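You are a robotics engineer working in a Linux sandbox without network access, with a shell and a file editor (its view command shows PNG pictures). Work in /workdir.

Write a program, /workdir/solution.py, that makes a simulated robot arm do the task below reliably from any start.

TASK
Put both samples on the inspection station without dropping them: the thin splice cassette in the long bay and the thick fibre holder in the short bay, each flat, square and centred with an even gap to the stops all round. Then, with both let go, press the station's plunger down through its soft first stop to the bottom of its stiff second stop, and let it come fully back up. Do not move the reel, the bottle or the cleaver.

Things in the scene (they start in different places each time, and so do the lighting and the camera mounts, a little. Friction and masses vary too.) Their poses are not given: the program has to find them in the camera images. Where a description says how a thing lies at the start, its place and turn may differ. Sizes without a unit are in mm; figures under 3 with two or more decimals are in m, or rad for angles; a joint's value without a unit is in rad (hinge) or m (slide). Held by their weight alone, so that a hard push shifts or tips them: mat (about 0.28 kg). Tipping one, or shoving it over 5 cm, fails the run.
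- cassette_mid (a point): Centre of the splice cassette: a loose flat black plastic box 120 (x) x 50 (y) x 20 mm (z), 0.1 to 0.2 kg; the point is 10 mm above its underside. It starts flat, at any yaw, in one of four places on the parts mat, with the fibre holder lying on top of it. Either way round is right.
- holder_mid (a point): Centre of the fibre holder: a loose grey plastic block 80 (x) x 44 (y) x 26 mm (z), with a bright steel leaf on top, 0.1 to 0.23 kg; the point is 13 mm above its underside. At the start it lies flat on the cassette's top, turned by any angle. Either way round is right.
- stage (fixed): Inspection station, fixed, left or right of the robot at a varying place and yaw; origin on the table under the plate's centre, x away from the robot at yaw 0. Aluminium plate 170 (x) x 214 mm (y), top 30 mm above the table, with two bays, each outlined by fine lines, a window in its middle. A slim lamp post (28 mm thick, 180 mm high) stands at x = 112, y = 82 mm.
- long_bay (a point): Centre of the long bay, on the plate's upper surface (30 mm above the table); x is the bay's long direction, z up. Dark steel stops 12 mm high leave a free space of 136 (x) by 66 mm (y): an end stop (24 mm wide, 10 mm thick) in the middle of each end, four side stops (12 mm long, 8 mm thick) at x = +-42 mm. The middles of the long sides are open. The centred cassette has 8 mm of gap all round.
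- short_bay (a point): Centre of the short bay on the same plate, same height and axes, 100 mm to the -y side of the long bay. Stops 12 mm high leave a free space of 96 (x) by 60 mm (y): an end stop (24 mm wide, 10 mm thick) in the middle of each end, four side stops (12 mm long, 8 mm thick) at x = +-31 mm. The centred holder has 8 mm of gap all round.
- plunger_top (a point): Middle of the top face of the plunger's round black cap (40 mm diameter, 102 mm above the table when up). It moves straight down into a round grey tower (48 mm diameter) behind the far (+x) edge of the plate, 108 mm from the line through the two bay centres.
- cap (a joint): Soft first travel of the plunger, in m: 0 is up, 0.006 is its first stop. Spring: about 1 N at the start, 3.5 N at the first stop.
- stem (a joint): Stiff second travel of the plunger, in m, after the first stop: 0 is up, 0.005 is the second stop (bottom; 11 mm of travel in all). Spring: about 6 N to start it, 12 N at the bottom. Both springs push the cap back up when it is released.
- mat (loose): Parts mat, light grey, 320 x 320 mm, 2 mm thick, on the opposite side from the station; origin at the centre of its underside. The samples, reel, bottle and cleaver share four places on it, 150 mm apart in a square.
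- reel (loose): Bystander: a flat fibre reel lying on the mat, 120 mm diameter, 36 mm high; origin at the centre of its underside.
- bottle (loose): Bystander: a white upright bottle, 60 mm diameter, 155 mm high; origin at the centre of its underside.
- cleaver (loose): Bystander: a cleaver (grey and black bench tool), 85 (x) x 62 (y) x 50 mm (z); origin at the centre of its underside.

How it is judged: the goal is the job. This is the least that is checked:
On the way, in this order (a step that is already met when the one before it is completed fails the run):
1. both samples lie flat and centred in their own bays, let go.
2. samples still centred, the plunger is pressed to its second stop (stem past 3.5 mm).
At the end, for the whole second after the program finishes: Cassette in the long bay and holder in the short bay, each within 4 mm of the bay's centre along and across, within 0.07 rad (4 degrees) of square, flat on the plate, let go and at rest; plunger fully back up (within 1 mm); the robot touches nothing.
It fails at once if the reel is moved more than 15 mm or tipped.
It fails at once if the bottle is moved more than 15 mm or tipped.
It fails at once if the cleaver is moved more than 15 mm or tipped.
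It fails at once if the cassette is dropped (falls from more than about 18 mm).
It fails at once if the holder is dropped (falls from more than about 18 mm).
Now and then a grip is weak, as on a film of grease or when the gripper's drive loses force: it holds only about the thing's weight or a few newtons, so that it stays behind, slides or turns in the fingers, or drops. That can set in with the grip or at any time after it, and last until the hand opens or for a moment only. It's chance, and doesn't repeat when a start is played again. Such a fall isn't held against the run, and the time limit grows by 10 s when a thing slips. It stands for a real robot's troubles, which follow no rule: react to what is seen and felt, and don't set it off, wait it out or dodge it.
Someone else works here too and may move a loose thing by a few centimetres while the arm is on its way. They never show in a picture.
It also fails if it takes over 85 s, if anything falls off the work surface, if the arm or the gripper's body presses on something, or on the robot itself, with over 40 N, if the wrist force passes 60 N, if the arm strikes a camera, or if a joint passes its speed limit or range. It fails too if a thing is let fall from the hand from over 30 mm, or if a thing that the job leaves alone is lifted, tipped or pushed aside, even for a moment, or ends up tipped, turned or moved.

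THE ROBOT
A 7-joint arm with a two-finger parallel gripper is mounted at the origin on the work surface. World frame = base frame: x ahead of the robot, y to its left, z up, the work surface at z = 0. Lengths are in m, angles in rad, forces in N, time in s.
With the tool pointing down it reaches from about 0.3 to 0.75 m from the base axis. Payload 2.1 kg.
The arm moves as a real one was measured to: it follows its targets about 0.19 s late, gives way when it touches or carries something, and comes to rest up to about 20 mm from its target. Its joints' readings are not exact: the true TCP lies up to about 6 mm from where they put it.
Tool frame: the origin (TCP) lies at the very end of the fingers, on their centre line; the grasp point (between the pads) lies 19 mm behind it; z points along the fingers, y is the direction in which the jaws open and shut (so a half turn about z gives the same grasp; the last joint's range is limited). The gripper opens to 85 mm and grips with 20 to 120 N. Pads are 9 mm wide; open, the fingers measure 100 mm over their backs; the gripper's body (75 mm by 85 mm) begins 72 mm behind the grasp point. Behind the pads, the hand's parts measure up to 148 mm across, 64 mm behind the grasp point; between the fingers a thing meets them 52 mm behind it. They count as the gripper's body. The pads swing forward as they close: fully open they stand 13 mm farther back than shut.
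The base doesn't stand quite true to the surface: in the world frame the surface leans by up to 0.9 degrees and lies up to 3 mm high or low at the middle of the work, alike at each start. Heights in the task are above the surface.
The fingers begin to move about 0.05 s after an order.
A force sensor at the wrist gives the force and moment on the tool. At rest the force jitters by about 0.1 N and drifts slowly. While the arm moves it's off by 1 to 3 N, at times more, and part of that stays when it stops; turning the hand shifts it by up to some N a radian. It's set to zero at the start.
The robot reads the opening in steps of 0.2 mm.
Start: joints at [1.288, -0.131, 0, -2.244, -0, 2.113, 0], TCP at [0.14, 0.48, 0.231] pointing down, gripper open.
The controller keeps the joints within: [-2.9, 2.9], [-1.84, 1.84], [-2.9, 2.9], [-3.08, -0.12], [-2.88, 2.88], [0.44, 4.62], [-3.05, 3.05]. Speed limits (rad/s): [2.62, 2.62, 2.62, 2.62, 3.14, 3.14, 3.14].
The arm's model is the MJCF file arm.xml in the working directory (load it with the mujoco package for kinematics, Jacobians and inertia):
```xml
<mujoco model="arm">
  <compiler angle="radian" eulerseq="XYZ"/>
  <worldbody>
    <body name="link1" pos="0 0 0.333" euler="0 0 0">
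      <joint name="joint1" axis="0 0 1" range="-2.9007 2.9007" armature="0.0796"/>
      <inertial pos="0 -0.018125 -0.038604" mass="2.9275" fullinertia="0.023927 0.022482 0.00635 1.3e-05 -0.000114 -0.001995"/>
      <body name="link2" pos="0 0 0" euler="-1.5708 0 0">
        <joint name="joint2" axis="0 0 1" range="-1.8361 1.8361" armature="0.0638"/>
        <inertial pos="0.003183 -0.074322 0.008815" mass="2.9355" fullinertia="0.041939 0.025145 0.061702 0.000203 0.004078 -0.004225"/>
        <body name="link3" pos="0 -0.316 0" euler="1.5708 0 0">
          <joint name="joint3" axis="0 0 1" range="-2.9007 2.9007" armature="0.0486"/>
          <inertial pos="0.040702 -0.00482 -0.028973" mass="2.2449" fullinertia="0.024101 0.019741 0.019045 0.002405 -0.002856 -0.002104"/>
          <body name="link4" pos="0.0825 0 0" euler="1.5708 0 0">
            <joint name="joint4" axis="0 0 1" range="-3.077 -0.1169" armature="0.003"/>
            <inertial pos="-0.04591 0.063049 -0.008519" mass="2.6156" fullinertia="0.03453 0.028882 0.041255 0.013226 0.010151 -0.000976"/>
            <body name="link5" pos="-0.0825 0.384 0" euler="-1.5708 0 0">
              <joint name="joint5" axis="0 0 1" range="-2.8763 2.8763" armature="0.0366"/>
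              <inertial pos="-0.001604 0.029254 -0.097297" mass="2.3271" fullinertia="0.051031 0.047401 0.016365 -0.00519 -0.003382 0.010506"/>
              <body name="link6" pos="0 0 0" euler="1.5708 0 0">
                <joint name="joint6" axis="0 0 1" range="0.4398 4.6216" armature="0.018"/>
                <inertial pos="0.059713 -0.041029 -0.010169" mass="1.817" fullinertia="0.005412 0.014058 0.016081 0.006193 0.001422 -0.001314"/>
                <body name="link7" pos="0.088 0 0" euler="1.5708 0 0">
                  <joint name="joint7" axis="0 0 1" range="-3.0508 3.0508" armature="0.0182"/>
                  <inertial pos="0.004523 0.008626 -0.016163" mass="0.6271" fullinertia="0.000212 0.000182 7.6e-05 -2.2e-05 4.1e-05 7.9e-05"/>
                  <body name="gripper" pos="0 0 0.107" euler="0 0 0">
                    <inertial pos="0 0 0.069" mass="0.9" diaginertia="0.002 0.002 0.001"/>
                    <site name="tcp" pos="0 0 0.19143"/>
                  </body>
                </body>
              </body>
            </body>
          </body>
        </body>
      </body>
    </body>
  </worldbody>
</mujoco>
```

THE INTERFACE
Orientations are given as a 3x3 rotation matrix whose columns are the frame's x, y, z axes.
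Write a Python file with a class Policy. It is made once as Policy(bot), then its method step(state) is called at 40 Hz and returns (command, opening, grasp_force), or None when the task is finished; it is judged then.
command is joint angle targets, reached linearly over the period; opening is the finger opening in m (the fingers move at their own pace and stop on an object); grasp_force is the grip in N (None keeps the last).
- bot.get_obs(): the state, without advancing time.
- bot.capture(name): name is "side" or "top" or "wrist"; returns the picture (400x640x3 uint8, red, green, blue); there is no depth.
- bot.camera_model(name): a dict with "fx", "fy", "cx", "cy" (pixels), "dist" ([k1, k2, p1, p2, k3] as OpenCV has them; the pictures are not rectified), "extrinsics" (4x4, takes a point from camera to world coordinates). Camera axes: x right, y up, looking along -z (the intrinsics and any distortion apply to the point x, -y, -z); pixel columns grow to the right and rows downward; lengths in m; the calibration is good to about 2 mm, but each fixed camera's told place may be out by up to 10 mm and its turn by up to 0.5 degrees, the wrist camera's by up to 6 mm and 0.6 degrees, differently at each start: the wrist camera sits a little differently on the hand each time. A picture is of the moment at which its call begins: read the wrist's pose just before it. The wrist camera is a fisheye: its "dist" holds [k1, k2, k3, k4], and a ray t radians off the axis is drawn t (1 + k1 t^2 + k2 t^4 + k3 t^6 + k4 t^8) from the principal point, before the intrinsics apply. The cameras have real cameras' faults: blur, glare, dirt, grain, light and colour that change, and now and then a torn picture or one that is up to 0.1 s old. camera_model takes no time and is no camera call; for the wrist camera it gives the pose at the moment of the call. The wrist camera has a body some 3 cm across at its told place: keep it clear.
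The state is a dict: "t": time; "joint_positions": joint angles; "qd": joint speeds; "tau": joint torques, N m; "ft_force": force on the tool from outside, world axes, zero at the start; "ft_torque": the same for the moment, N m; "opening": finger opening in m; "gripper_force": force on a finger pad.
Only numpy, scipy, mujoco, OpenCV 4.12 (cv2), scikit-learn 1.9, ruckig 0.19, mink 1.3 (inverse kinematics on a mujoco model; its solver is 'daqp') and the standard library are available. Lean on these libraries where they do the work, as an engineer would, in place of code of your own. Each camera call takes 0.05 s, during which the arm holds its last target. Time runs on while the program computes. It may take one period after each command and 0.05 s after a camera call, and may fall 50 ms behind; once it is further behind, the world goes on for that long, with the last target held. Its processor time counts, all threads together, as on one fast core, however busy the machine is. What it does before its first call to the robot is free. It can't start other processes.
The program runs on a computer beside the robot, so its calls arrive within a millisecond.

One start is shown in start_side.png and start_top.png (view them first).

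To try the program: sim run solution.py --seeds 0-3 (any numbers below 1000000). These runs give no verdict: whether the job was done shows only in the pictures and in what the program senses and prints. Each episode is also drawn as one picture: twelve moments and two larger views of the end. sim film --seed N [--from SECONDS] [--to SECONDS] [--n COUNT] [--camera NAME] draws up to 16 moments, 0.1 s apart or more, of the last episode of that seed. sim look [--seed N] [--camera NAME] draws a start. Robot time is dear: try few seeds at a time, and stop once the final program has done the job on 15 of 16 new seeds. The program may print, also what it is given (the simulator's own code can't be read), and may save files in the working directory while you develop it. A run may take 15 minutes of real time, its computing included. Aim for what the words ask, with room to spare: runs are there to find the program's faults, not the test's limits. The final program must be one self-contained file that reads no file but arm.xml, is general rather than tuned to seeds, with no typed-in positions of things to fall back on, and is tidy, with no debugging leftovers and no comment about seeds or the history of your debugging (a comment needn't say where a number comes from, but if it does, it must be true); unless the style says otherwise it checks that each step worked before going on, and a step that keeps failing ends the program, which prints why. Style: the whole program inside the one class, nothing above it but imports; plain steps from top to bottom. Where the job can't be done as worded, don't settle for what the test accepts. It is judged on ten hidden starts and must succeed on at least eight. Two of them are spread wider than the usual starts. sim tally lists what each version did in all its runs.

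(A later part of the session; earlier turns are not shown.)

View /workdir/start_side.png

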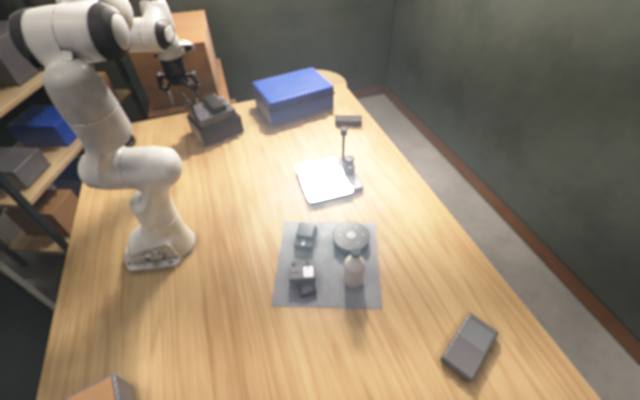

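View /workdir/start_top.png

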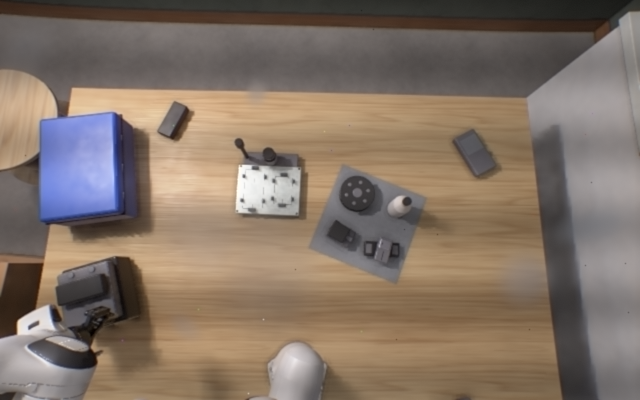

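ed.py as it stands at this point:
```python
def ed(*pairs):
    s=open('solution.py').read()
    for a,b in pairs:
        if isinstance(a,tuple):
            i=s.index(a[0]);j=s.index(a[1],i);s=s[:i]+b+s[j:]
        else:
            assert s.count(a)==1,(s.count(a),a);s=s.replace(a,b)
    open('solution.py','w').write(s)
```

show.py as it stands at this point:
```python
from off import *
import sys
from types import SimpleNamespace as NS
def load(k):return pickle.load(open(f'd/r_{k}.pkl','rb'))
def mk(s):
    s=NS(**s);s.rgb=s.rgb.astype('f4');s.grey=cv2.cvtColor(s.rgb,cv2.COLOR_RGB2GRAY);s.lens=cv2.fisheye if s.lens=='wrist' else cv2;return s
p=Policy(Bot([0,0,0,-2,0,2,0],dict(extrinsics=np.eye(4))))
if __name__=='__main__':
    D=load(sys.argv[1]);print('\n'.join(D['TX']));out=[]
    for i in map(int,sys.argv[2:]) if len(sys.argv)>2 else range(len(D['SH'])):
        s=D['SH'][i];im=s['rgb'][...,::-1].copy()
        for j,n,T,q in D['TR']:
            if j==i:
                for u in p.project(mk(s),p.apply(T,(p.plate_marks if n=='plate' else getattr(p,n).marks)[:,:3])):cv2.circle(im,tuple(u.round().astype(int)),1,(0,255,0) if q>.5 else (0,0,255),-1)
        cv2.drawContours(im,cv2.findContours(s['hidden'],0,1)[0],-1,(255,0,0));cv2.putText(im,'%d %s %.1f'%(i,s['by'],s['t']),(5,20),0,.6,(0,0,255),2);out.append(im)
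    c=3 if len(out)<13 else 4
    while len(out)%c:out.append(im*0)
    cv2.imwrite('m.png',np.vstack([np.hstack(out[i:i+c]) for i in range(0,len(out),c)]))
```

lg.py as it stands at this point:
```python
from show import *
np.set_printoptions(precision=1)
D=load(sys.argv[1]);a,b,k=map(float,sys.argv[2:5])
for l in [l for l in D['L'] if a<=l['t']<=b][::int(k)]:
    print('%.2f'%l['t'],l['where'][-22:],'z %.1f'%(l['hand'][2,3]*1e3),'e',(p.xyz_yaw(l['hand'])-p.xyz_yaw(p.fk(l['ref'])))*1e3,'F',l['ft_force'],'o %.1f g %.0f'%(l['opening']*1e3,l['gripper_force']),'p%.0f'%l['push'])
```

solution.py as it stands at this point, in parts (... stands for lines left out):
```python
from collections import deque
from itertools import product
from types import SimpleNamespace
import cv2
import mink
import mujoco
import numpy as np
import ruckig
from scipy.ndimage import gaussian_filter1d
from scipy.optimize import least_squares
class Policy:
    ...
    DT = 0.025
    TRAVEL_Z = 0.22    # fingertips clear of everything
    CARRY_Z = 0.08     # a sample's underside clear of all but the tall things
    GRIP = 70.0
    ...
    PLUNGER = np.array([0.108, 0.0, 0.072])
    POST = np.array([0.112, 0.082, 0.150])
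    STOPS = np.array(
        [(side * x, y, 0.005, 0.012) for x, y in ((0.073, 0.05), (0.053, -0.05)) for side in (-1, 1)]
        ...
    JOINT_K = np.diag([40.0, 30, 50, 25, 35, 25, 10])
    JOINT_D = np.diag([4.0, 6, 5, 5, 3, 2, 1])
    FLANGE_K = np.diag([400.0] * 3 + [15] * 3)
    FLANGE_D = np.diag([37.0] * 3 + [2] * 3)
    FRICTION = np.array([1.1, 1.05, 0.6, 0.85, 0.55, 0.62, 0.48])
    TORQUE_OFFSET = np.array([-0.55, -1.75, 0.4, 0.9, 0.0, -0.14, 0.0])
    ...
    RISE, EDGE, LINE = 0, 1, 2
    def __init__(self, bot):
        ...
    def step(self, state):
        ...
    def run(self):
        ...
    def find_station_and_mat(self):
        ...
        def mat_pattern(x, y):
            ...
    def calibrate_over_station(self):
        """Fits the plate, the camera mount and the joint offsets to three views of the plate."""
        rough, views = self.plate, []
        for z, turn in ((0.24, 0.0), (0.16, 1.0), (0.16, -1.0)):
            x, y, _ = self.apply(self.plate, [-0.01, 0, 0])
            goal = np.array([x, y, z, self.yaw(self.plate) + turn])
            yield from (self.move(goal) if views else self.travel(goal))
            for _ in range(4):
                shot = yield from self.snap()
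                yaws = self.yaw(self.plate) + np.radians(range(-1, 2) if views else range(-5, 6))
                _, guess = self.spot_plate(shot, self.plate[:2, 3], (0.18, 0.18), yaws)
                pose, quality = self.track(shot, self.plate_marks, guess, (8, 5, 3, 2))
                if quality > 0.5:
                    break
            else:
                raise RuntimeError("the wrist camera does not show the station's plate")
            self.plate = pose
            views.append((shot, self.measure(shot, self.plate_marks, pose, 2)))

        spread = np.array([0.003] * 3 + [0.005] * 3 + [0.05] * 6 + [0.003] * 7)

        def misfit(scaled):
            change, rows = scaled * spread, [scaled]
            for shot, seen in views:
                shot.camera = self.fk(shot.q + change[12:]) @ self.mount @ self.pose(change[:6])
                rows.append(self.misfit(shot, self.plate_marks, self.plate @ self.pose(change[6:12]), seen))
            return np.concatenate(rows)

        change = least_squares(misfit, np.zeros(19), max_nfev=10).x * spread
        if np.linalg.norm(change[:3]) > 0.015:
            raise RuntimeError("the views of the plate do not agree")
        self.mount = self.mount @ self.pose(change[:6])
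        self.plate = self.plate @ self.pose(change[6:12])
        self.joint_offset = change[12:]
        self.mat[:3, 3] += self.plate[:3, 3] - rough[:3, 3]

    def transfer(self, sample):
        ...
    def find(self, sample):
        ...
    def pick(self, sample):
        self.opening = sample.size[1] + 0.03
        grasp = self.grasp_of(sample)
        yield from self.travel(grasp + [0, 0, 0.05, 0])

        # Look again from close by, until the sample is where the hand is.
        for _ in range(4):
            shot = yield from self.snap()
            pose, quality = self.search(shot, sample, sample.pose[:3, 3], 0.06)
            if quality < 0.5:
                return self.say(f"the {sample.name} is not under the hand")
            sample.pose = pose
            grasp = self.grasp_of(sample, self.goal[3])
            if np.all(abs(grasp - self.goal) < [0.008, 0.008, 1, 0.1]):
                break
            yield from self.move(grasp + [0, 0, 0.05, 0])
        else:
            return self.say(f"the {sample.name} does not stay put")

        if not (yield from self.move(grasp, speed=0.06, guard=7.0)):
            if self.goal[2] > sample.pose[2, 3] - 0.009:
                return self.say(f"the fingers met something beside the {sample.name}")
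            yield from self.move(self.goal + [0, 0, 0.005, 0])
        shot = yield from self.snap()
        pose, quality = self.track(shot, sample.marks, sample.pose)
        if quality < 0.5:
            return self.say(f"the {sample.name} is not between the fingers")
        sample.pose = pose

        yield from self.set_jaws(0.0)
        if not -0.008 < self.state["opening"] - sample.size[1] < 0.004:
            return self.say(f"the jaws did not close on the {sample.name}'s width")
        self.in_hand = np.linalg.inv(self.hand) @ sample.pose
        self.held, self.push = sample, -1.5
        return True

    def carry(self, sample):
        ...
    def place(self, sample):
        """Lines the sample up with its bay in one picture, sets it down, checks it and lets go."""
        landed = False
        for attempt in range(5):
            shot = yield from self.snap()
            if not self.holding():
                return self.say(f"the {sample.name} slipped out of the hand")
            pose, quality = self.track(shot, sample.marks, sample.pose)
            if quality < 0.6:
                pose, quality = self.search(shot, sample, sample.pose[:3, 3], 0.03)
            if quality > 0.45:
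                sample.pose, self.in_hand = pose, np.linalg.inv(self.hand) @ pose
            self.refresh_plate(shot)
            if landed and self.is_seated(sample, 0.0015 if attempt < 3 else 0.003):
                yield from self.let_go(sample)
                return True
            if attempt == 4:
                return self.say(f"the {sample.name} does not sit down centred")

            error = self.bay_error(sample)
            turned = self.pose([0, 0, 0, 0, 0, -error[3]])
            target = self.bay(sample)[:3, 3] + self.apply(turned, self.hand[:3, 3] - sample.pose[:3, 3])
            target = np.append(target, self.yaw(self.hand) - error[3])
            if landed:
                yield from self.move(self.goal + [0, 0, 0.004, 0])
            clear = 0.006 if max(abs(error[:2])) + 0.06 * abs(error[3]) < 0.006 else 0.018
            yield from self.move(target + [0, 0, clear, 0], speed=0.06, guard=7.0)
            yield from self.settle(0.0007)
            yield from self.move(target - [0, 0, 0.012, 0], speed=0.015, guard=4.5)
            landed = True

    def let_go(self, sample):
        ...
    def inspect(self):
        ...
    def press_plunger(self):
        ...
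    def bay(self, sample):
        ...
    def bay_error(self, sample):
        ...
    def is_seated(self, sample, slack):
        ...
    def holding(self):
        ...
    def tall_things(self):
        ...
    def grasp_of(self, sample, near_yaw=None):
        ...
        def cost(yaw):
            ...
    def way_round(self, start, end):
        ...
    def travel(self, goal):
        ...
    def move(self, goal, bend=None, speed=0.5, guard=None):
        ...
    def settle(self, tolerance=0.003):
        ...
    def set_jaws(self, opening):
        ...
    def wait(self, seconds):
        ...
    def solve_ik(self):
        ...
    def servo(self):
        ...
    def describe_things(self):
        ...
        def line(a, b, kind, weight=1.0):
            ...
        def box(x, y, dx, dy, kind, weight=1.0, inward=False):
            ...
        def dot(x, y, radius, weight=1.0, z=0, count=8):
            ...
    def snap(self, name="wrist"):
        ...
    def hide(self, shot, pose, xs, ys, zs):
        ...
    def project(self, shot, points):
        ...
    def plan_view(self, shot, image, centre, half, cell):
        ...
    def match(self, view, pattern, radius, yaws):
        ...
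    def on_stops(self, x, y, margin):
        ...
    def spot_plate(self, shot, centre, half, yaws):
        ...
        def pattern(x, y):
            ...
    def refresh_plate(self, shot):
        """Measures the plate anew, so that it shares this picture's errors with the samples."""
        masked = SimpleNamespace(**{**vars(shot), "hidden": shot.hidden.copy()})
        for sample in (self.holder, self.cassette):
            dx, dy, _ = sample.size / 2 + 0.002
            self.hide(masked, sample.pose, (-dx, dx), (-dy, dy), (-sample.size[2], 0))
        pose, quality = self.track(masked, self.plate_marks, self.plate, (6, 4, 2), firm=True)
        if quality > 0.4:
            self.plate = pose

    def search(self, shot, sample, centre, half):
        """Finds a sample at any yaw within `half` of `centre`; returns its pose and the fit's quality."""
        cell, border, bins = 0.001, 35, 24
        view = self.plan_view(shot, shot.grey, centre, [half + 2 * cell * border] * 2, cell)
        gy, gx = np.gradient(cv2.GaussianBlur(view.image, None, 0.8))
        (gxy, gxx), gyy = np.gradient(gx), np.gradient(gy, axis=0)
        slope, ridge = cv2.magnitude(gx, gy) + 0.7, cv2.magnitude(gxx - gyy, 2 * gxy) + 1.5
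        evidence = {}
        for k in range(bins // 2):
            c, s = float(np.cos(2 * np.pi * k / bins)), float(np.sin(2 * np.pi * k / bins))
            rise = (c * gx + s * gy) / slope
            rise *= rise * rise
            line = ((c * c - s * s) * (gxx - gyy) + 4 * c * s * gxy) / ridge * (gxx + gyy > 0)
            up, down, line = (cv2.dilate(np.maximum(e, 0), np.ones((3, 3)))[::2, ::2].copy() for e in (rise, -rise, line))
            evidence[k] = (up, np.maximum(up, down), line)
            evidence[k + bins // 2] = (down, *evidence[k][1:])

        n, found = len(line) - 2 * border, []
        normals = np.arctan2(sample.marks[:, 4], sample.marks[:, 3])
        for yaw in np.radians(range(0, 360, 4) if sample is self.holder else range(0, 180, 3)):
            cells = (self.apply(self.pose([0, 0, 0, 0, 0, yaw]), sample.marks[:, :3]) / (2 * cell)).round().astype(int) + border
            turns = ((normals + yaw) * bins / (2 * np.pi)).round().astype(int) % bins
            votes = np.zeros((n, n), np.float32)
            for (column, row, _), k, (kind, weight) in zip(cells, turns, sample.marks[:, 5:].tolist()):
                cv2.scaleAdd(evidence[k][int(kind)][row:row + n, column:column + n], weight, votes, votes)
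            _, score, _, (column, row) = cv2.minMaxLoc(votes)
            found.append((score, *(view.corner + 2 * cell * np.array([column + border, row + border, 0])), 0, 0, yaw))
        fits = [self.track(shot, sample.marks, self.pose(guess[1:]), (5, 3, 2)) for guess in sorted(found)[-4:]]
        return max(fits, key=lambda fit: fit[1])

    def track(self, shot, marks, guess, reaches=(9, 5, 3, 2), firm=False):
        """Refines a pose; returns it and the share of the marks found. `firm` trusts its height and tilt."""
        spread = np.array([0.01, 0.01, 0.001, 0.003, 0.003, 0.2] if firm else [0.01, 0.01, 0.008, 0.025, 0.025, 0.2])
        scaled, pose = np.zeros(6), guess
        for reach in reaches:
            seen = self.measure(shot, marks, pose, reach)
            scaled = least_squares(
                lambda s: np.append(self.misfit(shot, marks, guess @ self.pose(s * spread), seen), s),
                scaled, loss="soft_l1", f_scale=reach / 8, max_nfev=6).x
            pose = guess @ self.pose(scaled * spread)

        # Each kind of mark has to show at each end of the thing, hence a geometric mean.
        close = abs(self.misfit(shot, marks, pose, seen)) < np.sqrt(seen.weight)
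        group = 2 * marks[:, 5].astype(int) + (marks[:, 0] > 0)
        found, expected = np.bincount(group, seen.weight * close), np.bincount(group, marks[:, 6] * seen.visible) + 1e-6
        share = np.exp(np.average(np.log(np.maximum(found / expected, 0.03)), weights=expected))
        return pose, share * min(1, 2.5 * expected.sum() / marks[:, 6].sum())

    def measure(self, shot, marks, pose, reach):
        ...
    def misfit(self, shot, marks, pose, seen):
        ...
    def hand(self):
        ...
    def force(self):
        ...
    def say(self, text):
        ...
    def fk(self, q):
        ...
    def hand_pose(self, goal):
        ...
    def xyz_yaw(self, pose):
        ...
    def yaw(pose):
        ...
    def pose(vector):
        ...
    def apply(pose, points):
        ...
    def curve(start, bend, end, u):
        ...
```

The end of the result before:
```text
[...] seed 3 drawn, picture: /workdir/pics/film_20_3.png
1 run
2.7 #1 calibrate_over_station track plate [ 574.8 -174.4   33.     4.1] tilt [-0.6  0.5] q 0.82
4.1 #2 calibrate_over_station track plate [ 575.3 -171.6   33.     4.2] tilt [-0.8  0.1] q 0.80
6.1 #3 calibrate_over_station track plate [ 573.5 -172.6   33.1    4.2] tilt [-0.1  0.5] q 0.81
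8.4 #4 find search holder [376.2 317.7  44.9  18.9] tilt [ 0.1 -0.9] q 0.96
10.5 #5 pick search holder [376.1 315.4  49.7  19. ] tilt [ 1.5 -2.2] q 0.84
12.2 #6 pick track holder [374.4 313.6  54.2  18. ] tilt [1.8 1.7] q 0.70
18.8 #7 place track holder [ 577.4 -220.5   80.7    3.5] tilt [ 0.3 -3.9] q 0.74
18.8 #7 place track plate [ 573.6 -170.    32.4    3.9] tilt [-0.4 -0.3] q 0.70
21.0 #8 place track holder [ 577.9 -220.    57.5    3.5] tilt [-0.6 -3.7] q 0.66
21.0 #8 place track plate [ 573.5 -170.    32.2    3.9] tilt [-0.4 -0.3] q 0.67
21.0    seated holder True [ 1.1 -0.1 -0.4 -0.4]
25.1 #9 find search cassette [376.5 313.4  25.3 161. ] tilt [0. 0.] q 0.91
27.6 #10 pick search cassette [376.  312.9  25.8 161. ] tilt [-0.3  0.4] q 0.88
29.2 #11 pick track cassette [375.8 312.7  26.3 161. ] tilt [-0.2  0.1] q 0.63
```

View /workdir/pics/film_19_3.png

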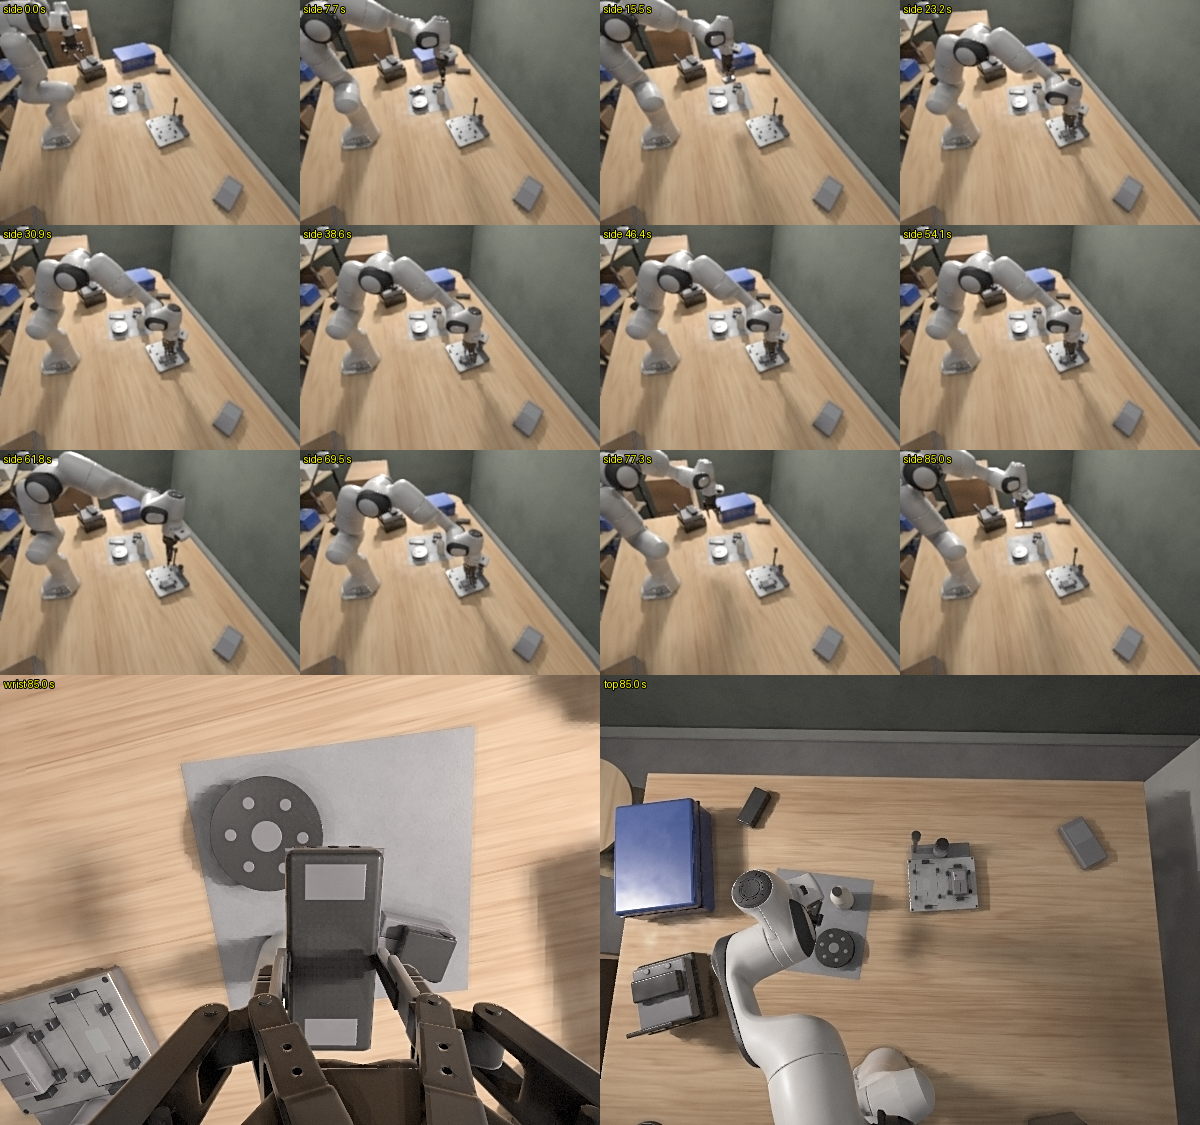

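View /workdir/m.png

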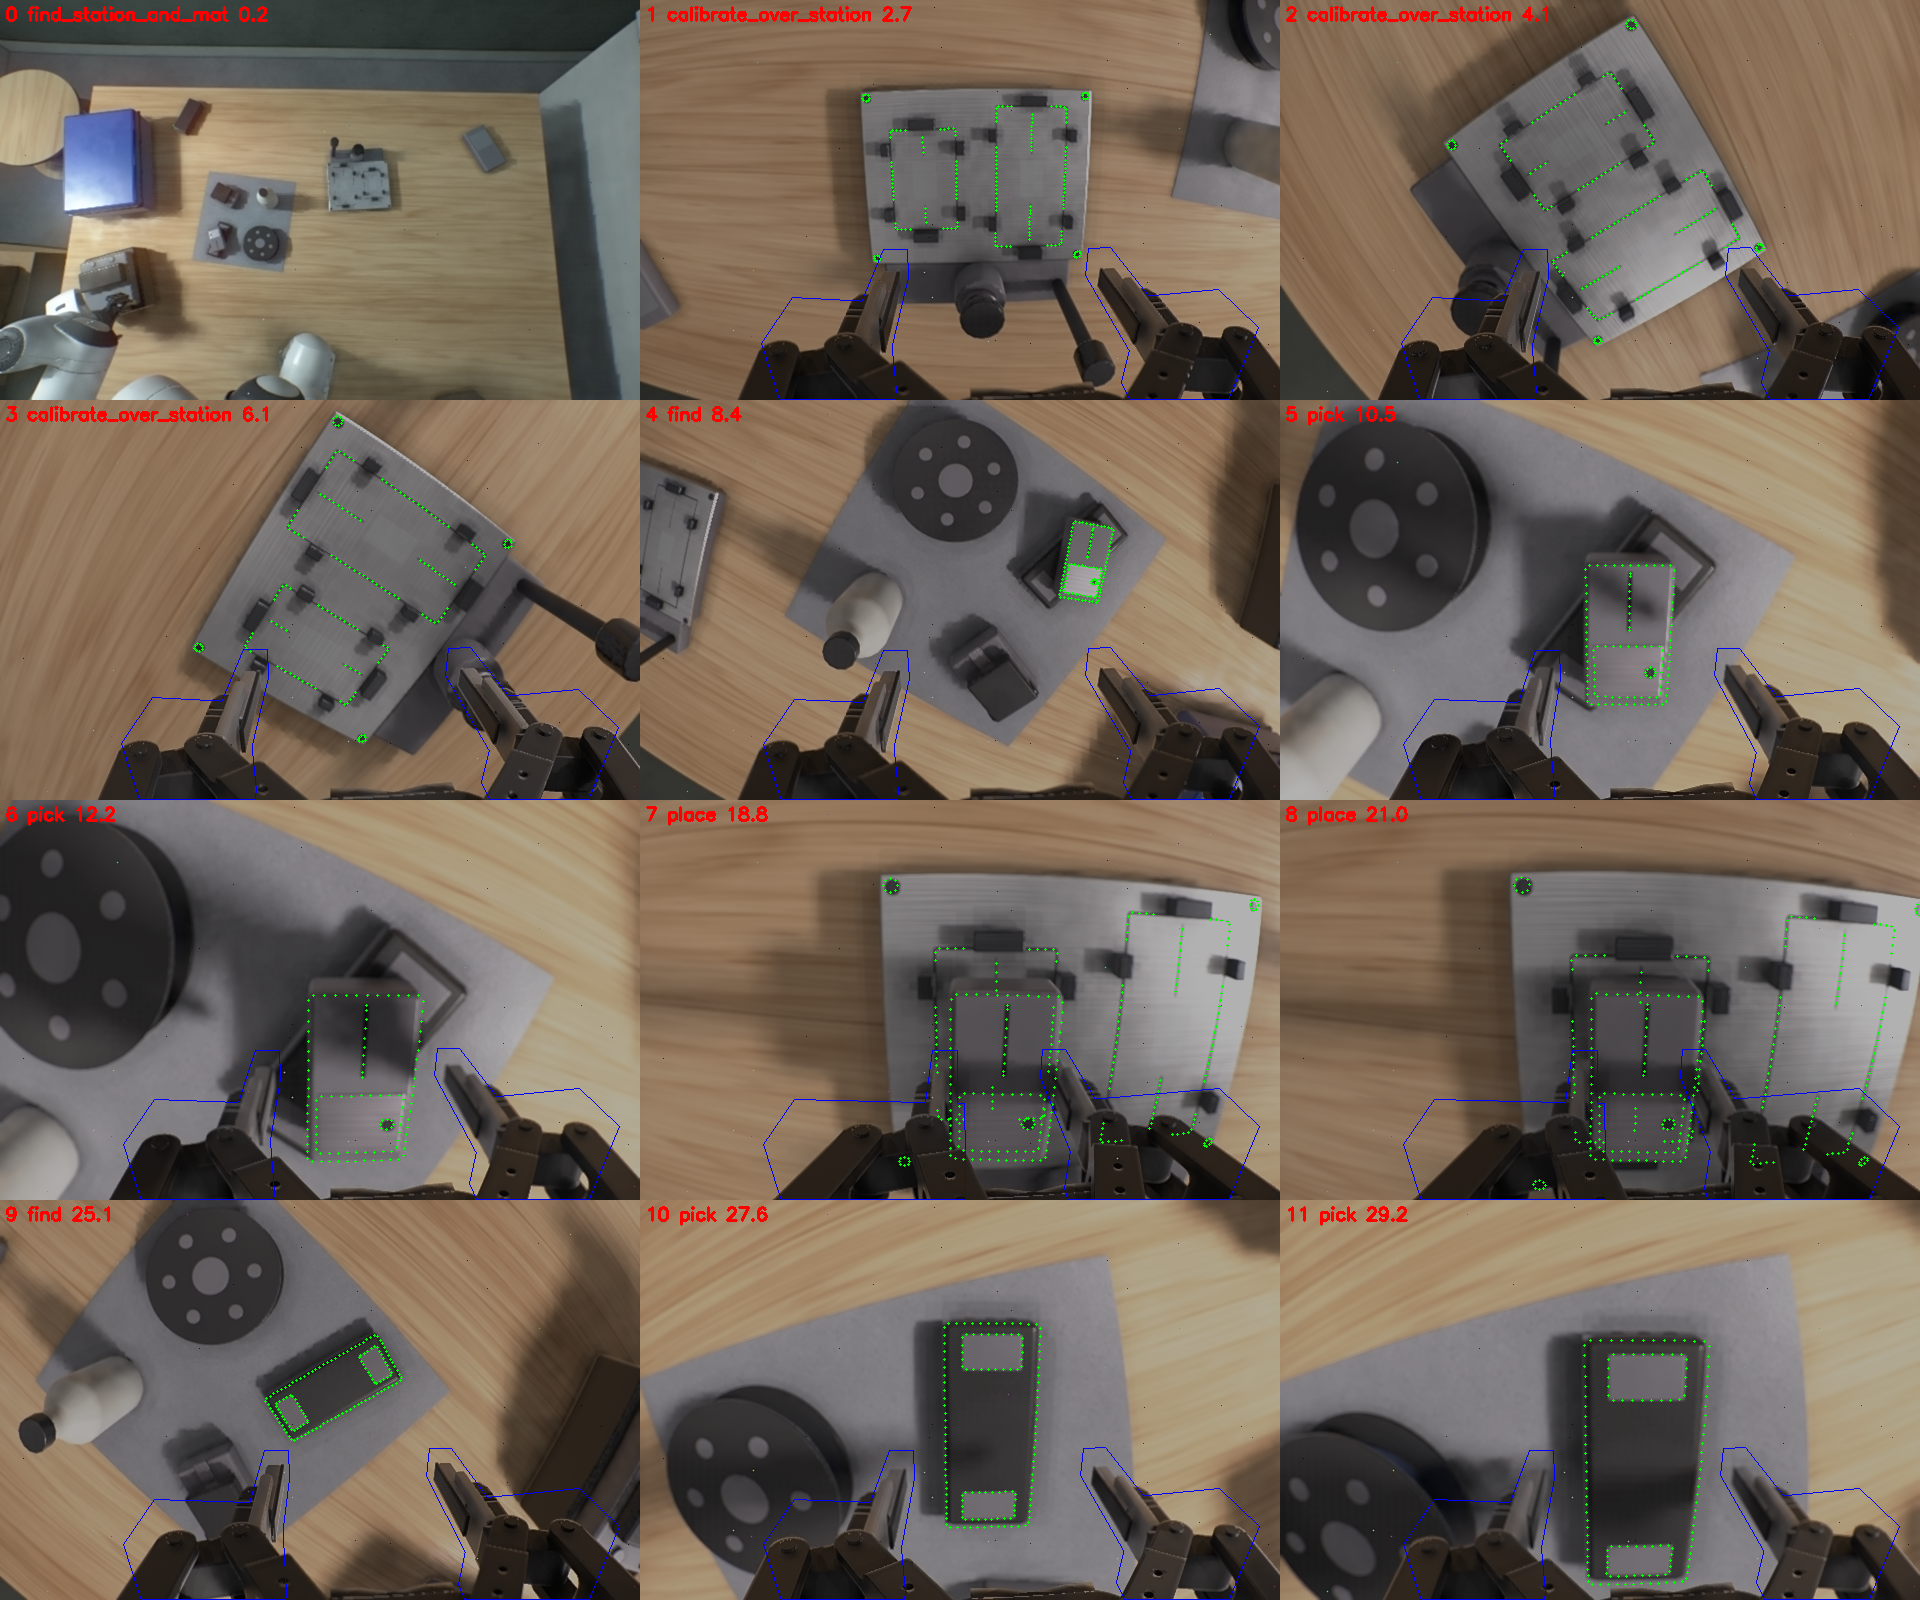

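```bash
cd /workdir; python - <<'E'
from ed import ed
ed((("    def track(","        # Each kind of mark has"),'''    def follow(self, shot, sample, guess, reaches=(9, 5, 3, 2)):
        """Refines a sample's pose. It is taken to lie level unless a tilt fits clearly better."""
        level = self.pose([*guess[:3, 3], 0, 0, self.yaw(guess)])
        level, quality = self.track(shot, sample.marks, level, reaches, height=0.006, tilt=0.003)
        start = guess if guess[2, 2] < np.cos(0.09) else level
        tilted, better = self.track(shot, sample.marks, start, (7, 5, 3, 2), height=0.006, tilt=0.15)
        if tilted[2, 2] < np.cos(0.09) and better > quality + 0.1:
            return tilted, better
        return level, quality

    def track(self, shot, marks, guess, reaches, height, tilt):
        """Fits a pose whose height and tilt are known to about so much; returns it and the share of marks found."""
        def misfit(scaled):
            pixels = self.misfit(shot, marks, guess @ self.pose(scaled * spread), seen)
            return np.append(np.arcsinh(pixels * 5 / reach) * reach / 5, scaled)

        spread = np.array([0.01, 0.01, height, tilt, tilt, 0.2])
        scaled, pose = np.zeros(6), guess
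        for reach in reaches:
            seen = self.measure(shot, marks, pose, reach)
            scaled = least_squares(misfit, scaled, ftol=1e-3, max_nfev=10).x
            pose = guess @ self.pose(scaled * spread)

'''),
("self.track(shot, sample.marks, self.pose(guess[1:]), (5, 3, 2))","self.follow(shot, sample, self.pose(guess[1:]), (5, 3, 2))"),
("self.plate, (6, 4, 2), firm=True)","self.plate, (6, 4, 2), height=0.001, tilt=0.002)"),
("guess, (8, 5, 3, 2))","guess, (8, 5, 3, 2), height=0.008, tilt=0.025)"),
('''        pose, quality = self.track(shot, sample.marks, sample.pose)
        if quality < 0.5:''','''        pose, quality = self.follow(shot, sample, sample.pose)
        if quality < 0.5:'''),
("self.track(shot, sample.marks, sample.pose)","self.follow(shot, sample, sample.pose)"))
E
cat > t12.py <<'E'
from show import *
from scipy.optimize import least_squares
np.set_printoptions(precision=1)
out=[]
for k in range(5):
  D=load(k);zc=[t[2][2,3] for t in D['TR'] if t[1]=='cassette'][2]
  pl=[l['hand'][2,3] for l in D['L'] if 'press' in l['where']]
  if pl:print('bottom vs expected',(min(pl)-[t[2] for t in D['TR'] if t[1]=='plate'][-1][2,3]-.061)*1e3)
  for i,n,T,q in [t for t in D['TR'] if t[1]=='holder' and t[0]<17]:
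    sh=mk(D['SH'][i]);s=p.holder;P=[t[2] for t in D['TR'] if t[0]==i and t[1]=='plate']
    if P:p.plate=P[0];z=p.bay(s)[2,3]
    else:z=zc+.026
    if abs(T[2,3]-z)>.012:continue
    T2,q2=p.follow(sh,s,T);G=T2.copy();G[2,3]=z;T3,q3=p.track(sh,s.marks,G,(6,4,2),1e-5,.002)
    seen=p.measure(sh,s.marks,T3,3);r=-p.misfit(sh,s.marks,T3,seen)/np.sqrt(seen.weight+1e-9)*np.linalg.norm(sh.camera[:3,3]-T3[:3,3])/.419;G={}
    for m,y,w in zip(s.marks,r,seen.weight):
        a=int(abs(m[4])>.5);G.setdefault('dot' if m[5]==0 and m[0]>0 else 'xy'[a]+'%.0f'%(m[a]*1e3),[]).append((y,w/m[6]))
    print(k,i,sh.by[:5],'dz %.1f>%.1f q %.2f %.2f'%((T[2,3]-z)*1e3,(T2[2,3]-z)*1e3,q2,q3),T2[:2,2]*57,*['%s:%.1f'%(a,np.median(v,0)[0]) if np.median(v,0)[1]>.3 else a+':--' for a,v in G.items()])
    if i in(6,8,5) and k:
        X,Y=np.meshgrid(np.arange(-.05,.05,.0002),np.arange(.03,-.03,-.0002))
        uv=p.project(sh,p.apply(T3,np.c_[X.ravel(),Y.ravel(),X.ravel()*0])).reshape(*X.shape,2).astype('f4')
        o=cv2.normalize(cv2.remap(sh.rgb,uv,None,cv2.INTER_CUBIC),None,0,255,cv2.NORM_MINMAX);o[::50,::5]=o[::5,::50]=(255,0,0);out.append(o[...,::-1].astype('u1'))
cv2.imwrite('m.png',np.vstack([np.hstack(out[i:i+3]) for i in range(0,len(out)-2,3)]))
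E
python t12.py; python lg.py 3 20 23 4
```

View /workdir/m.png

```text
0 4 find dz 6.2>6.0 q 0.94 0.95 [0. 0.] y0:0.0 x-35:0.8 x-5:0.0 x4:0.0 y-18:0.5 x34:0.3 y18:0.0 dot:0.0 x-39:0.3 y-21:0.3 x39:-0.8 y21:0.5
0 5 pick dz 7.0>4.3 q 0.86 0.75 [0. 0.] y0:0.1 x-35:0.9 x-5:0.0 x4:0.1 y-18:1.1 x34:0.4 y18:0.0 dot:0.1 x-39:0.4 y-21:1.4 x39:-0.3 y21:0.5
0 6 pick dz 6.5>4.5 q 0.78 0.69 [0. 0.] y0:0.1 x-35:1.1 x-5:0.1 x4:0.1 y-18:-0.2 x34:0.8 y18:-0.1 dot:-0.1 x-39:0.7 y-21:-0.1 x39:-0.1 y21:0.3
0 8 place dz -0.5>-0.5 q 0.83 0.82 [0. 0.] y0:0.0 x-35:0.2 x-5:-0.2 x4:0.0 y-18:-- x34:0.0 y18:-0.1 dot:0.2 x-39:-0.5 y-21:-- x39:-0.9 y21:-0.1
0 14 inspe dz -0.7>0.4 q 0.89 0.91 [-0. -0.] y0:0.0 x-35:0.2 x-5:0.0 x4:0.4 y-18:0.0 x34:0.2 y18:0.0 dot:0.0 x-39:-0.7 y-21:1.7 x39:0.6 y21:-0.7
0 15 inspe dz -1.1>0.1 q 0.91 0.91 [-0. -0.] y0:0.0 x-35:0.2 x-5:0.0 x4:0.4 y-18:0.0 x34:0.2 y18:0.0 dot:0.0 x-39:-0.7 y-21:1.7 x39:0.6 y21:-0.6
0 16 inspe dz -1.3>0.5 q 0.90 0.90 [-0. -0.] y0:0.0 x-35:0.2 x-5:0.0 x4:0.4 y-18:0.0 x34:0.2 y18:0.0 dot:0.0 x-39:-0.6 y-21:1.7 x39:0.7 y21:-0.6
bottom vs expected 0.9659324943095682
1 4 find dz 0.6>0.7 q 0.80 0.76 [-0.  0.] y0:0.0 x-35:-1.0 x-5:1.0 x4:0.5 y-18:-0.5 x34:0.0 y18:0.0 dot:-0.1 x-39:0.0 y-21:1.3 x39:0.0 y21:-0.5
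1 5 pick dz 1.7>-1.1 q 0.79 0.81 [ 0. -0.] y0:0.0 x-35:0.1 x-5:-0.1 x4:-0.3 y-18:-0.1 x34:-1.1 y18:-0.1 dot:-0.1 x-39:-0.1 y-21:0.7 x39:-0.9 y21:0.1
1 6 pick dz 2.2>-2.8 q 0.61 0.73 [ 0. -0.] y0:-0.1 x-35:0.2 x-5:-0.2 x4:-0.3 y-18:0.1 x34:0.2 y18:-0.1 dot:-0.1 x-39:0.0 y-21:0.6 x39:-0.7 y21:0.0
1 8 place dz 2.6>3.0 q 0.59 0.59 [0. 0.] y0:0.1 x-35:0.3 x-5:-0.1 x4:0.5 y-18:-- x34:0.6 y18:0.0 dot:0.0 x-39:-0.1 y-21:-- x39:0.1 y21:0.2
1 8 place dz 2.7>2.9 q 0.58 0.59 [0. 0.] y0:0.1 x-35:0.2 x-5:-0.1 x4:0.5 y-18:-- x34:0.6 y18:0.0 dot:0.0 x-39:-0.1 y-21:-- x39:0.1 y21:0.2
1 14 inspe dz -0.1>-0.1 q 0.72 0.72 [-0. -0.] y0:0.0 x-35:0.2 x-5:0.0 x4:0.0 y-18:0.4 x34:-- y18:-0.7 dot:-0.1 x-39:0.0 y-21:-1.5 x39:0.2 y21:1.7
1 15 inspe dz -0.2>-0.6 q 0.70 0.66 [-0. -0.] y0:0.0 x-35:0.2 x-5:0.0 x4:1.3 y-18:0.2 x34:-- y18:0.7 dot:-0.2 x-39:-0.2 y-21:-1.1 x39:0.0 y21:1.7
bottom vs expected 4.989091323092901
2 4 find dz -1.9>-2.1 q 0.63 0.64 [-0.  0.] y0:0.0 x-35:-1.3 x-5:1.3 x4:0.3 y-18:-- x34:0.0 y18:-0.3 dot:-0.3 x-39:0.0 y-21:0.0 x39:0.0 y21:-0.3
2 5 pick dz -1.5>-1.0 q 0.61 0.56 [ 0. -0.] y0:0.0 x-35:-1.4 x-5:1.2 x4:-0.1 y-18:-0.1 x34:0.0 y18:-0.3 dot:-0.3 x-39:0.4 y-21:0.5 x39:-0.3 y21:0.3
2 6 pick dz -1.0>-0.6 q 0.54 0.53 [-0.  0.] y0:0.0 x-35:-- x-5:1.0 x4:-0.1 y-18:-0.1 x34:-0.1 y18:-0.2 dot:-0.3 x-39:0.1 y-21:0.5 x39:0.1 y21:0.0
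2 8 place dz 0.7>0.8 q 0.62 0.60 [ 0. -0.] y0:0.1 x-35:0.2 x-5:0.0 x4:0.5 y-18:-- x34:-0.2 y18:-- dot:-0.1 x-39:-0.2 y-21:-- x39:0.0 y21:0.1
2 14 inspe dz -0.9>-1.3 q 0.79 0.79 [ 0. -0.] y0:0.0 x-35:-0.2 x-5:0.4 x4:0.0 y-18:0.0 x34:-0.9 y18:0.2 dot:-0.1 x-39:-0.2 y-21:-1.7 x39:0.0 y21:0.2
2 15 inspe dz -0.1>0.5 q 0.86 0.86 [ 0. -0.] y0:0.0 x-35:-0.5 x-5:0.5 x4:0.0 y-18:0.0 x34:-0.7 y18:0.2 dot:-0.2 x-39:0.7 y-21:-1.6 x39:0.2 y21:0.0
bottom vs expected 2.3101717949441243
3 4 find dz -5.4>-6.1 q 0.82 0.78 [0. 0.] y0:0.0 x-35:-0.5 x-5:1.0 x4:0.3 y-18:0.0 x34:-0.5 y18:2.8 dot:-0.1 x-39:-1.0 y-21:-0.8 x39:0.0 y21:-0.3
3 5 pick dz 0.7>-1.8 q 0.82 0.82 [-4.4 -2.9] y0:0.0 x-35:0.4 x-5:0.0 x4:0.0 y-18:-0.1 x34:-0.1 y18:-0.4 dot:-0.1 x-39:-1.0 y-21:0.6 x39:0.5 y21:0.1
3 6 pick dz -2.9>-4.5 q 0.79 0.58 [-6.5  0.3] y0:0.0 x-35:-0.9 x-5:0.6 x4:0.4 y-18:-0.2 x34:-0.2 y18:-0.4 dot:-0.1 x-39:0.1 y-21:0.6 x39:-0.3 y21:-0.4
3 8 place dz -2.5>-1.1 q 0.60 0.59 [-0.  0.] y0:0.0 x-35:0.0 x-5:0.5 x4:0.3 y-18:-- x34:0.0 y18:-0.2 dot:-0.1 x-39:-0.3 y-21:-- x39:0.5 y21:0.0
3 9 place dz -2.7>-1.3 q 0.58 0.57 [-0.  0.] y0:0.0 x-35:0.0 x-5:0.6 x4:0.3 y-18:-- x34:0.0 y18:-0.2 dot:-0.1 x-39:-0.4 y-21:-- x39:0.6 y21:0.0
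3 10 place dz -3.0>-1.3 q 0.59 0.58 [-0.  0.] y0:0.0 x-35:0.0 x-5:0.5 x4:0.4 y-18:-- x34:0.0 y18:-0.2 dot:-0.2 x-39:-0.2 y-21:-- x39:0.6 y21:0.0
3 16 inspe dz -3.5>-4.1 q 0.89 0.86 [-0.  0.] y0:0.0 x-35:-0.4 x-5:0.4 x4:0.2 y-18:-0.4 x34:-0.5 y18:-0.4 dot:-0.2 x-39:-0.4 y-21:0.0 x39:0.9 y21:-0.4
4 4 find dz -7.4>-7.5 q 0.96 0.89 [ 0. -0.] y0:0.1 x-35:-0.2 x-5:0.2 x4:0.0 y-18:0.0 x34:-0.5 y18:0.2 dot:-0.2 x-39:-1.0 y-21:-1.0 x39:0.0 y21:-1.0
4 5 pick dz -2.5>-2.4 q 0.71 0.70 [0. 0.] y0:-0.1 x-35:0.0 x-5:0.0 x4:-0.1 y-18:0.0 x34:-0.9 y18:-0.4 dot:-0.1 x-39:-0.6 y-21:0.5 x39:-0.3 y21:0.1
4 6 pick dz 1.9>-0.9 q 0.66 0.59 [0. 0.] y0:-0.1 x-35:-0.3 x-5:0.2 x4:-0.4 y-18:0.0 x34:-0.1 y18:-0.2 dot:-0.2 x-39:0.3 y-21:0.4 x39:-0.6 y21:-0.1
4 8 place dz -0.4>1.5 q 0.62 0.52 [-0. -0.] y0:0.0 x-35:0.5 x-5:-0.2 x4:0.9 y-18:-- x34:0.4 y18:-0.5 dot:-0.2 x-39:0.0 y-21:-- x39:0.3 y21:0.1
20.01 transfer/place/move z 34.4 e [ 1.3 -1.2  4.1  3.2] F [ 2.3 -1.4  3.8] o 40.9 g 75 p-2
20.26 transfer/place/move z 34.3 e [ 1.6 -1.4  0.5  2.7] F [ 2.  -0.8  5.3] o 40.9 g 75 p-2
20.36 transfer/place/move z 34.6 e [ 1.7 -1.4  0.6  2.7] F [ 3.6 -1.9  0.8] o 40.9 g 75 p-2
20.46 transfer/place/move z 35.0 e [ 1.1 -1.   0.2  2.8] F [ 3.4 -1.6 -1.1] o 40.9 g 74 p-2
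20.56 transfer/place/move z 35.5 e [ 0.2 -0.3 -1.1  2.8] F [ 3.6 -1.8 -0.5] o 40.9 g 74 p-2
20.66 transfer/place/move z 35.6 e [-0.1  0.  -2.1  2.8] F [ 3.4 -1.9 -0.8] o 40.9 g 74 p-2
20.76 transfer/place/move z 35.6 e [-0.1  0.  -2.2  2.8] F [ 3.6 -1.8 -0.9] o 40.9 g 74 p-2
20.86 transfer/place/move z 36.1 e [-0.  -0.1 -2.   2.2] F [ 3.6 -1.8 -1. ] o 40.9 g 74 p-2
20.96 transfer/place/move z 37.9 e [ 0.1 -0.1 -1.2 -1.4] F [ 3.6 -2.1 -0.5] o 40.9 g 74 p-2
21.06 transfer/place/move z 40.4 e [ 0.2 -0.  -0.4 -6.5] F [ 3.6 -1.9 -0.7] o 40.9 g 74 p-2
21.16 transfer/place/move z 42.4 e [ 0.3  0.   0.1 -6.8] F [ 3.8 -1.9 -0.6] o 40.9 g 74 p-2
21.26 transfer/place/settle z 43.0 e [ 0.5 -0.1  0.2 -5.6] F [ 4.  -1.7 -0.7] o 40.9 g 74 p-2
21.36 transfer/place/move z 43.0 e [ 0.5 -0.1  0.2 -5.6] F [ 3.9 -1.6 -0.9] o 40.9 g 74 p-2
21.46 transfer/place/move z 43.0 e [ 0.5 -0.1  0.2 -5.6] F [ 3.8 -1.5 -1. ] o 40.9 g 74 p-2
21.56 transfer/place/move z 43.0 e [ 0.5 -0.1  0.3 -5.6] F [ 3.6 -1.6 -0.8] o 40.9 g 74 p-2
21.66 transfer/place/move z 42.9 e [ 0.4 -0.   0.7 -5.6] F [ 3.8 -1.9 -0.8] o 40.9 g 74 p-2
21.76 transfer/place/move z 42.2 e [ 0.1  0.2  0.9 -5.6] F [ 3.8 -1.9 -0.7] o 40.9 g 74 p-2
21.86 transfer/place/move z 40.7 e [-0.1  0.4  0.8 -5.5] F [ 3.9 -1.6 -0.9] o 40.9 g 74 p-2
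21.96 transfer/place/move z 39.0 e [-0.1  0.4  0.5 -5.5] F [ 3.7 -1.7 -0.9] o 40.9 g 74 p-2
22.06 transfer/place/move z 37.1 e [ 0.   0.3  0.1 -5.5] F [ 3.6 -1.8 -1.1] o 40.9 g 74 p-2
22.16 transfer/place/move z 35.4 e [ 0.1  0.3 -0.1 -5.5] F [ 3.6 -1.3 -1.2] o 40.9 g 74 p-2
22.26 transfer/place/move z 34.8 e [ 0.4  0.   0.8 -5.4] F [ 3.2 -1.   1.1] o 40.9 g 75 p-2
22.36 transfer/place/move z 34.7 e [ 0.8 -0.2  2.2 -4.8] F [ 3.  -1.   1.1] o 40.9 g 75 p-2
22.46 transfer/place/move z 34.5 e [ 1.  -0.5  3.5 -4.3] F [ 2.9 -1.1  2.9] o 40.9 g 75 p-2
22.56 place/snap/snap/settle z 34.4 e [ 1.3 -0.7  0.5 -3.9] F [ 2.5 -1.   4. ] o 40.9 g 75 p-2
22.66 ansfer/place/snap/snap z 34.4 e [ 1.5 -0.9  0.5 -3.7] F [ 3.  -1.3  3.3] o 40.9 g 75 p-2
22.91 transfer/place/move z 34.5 e [ 1.6 -0.9  0.6 -3.7] F [ 3.4 -1.3  1.2] o 40.9 g 75 p-2
```

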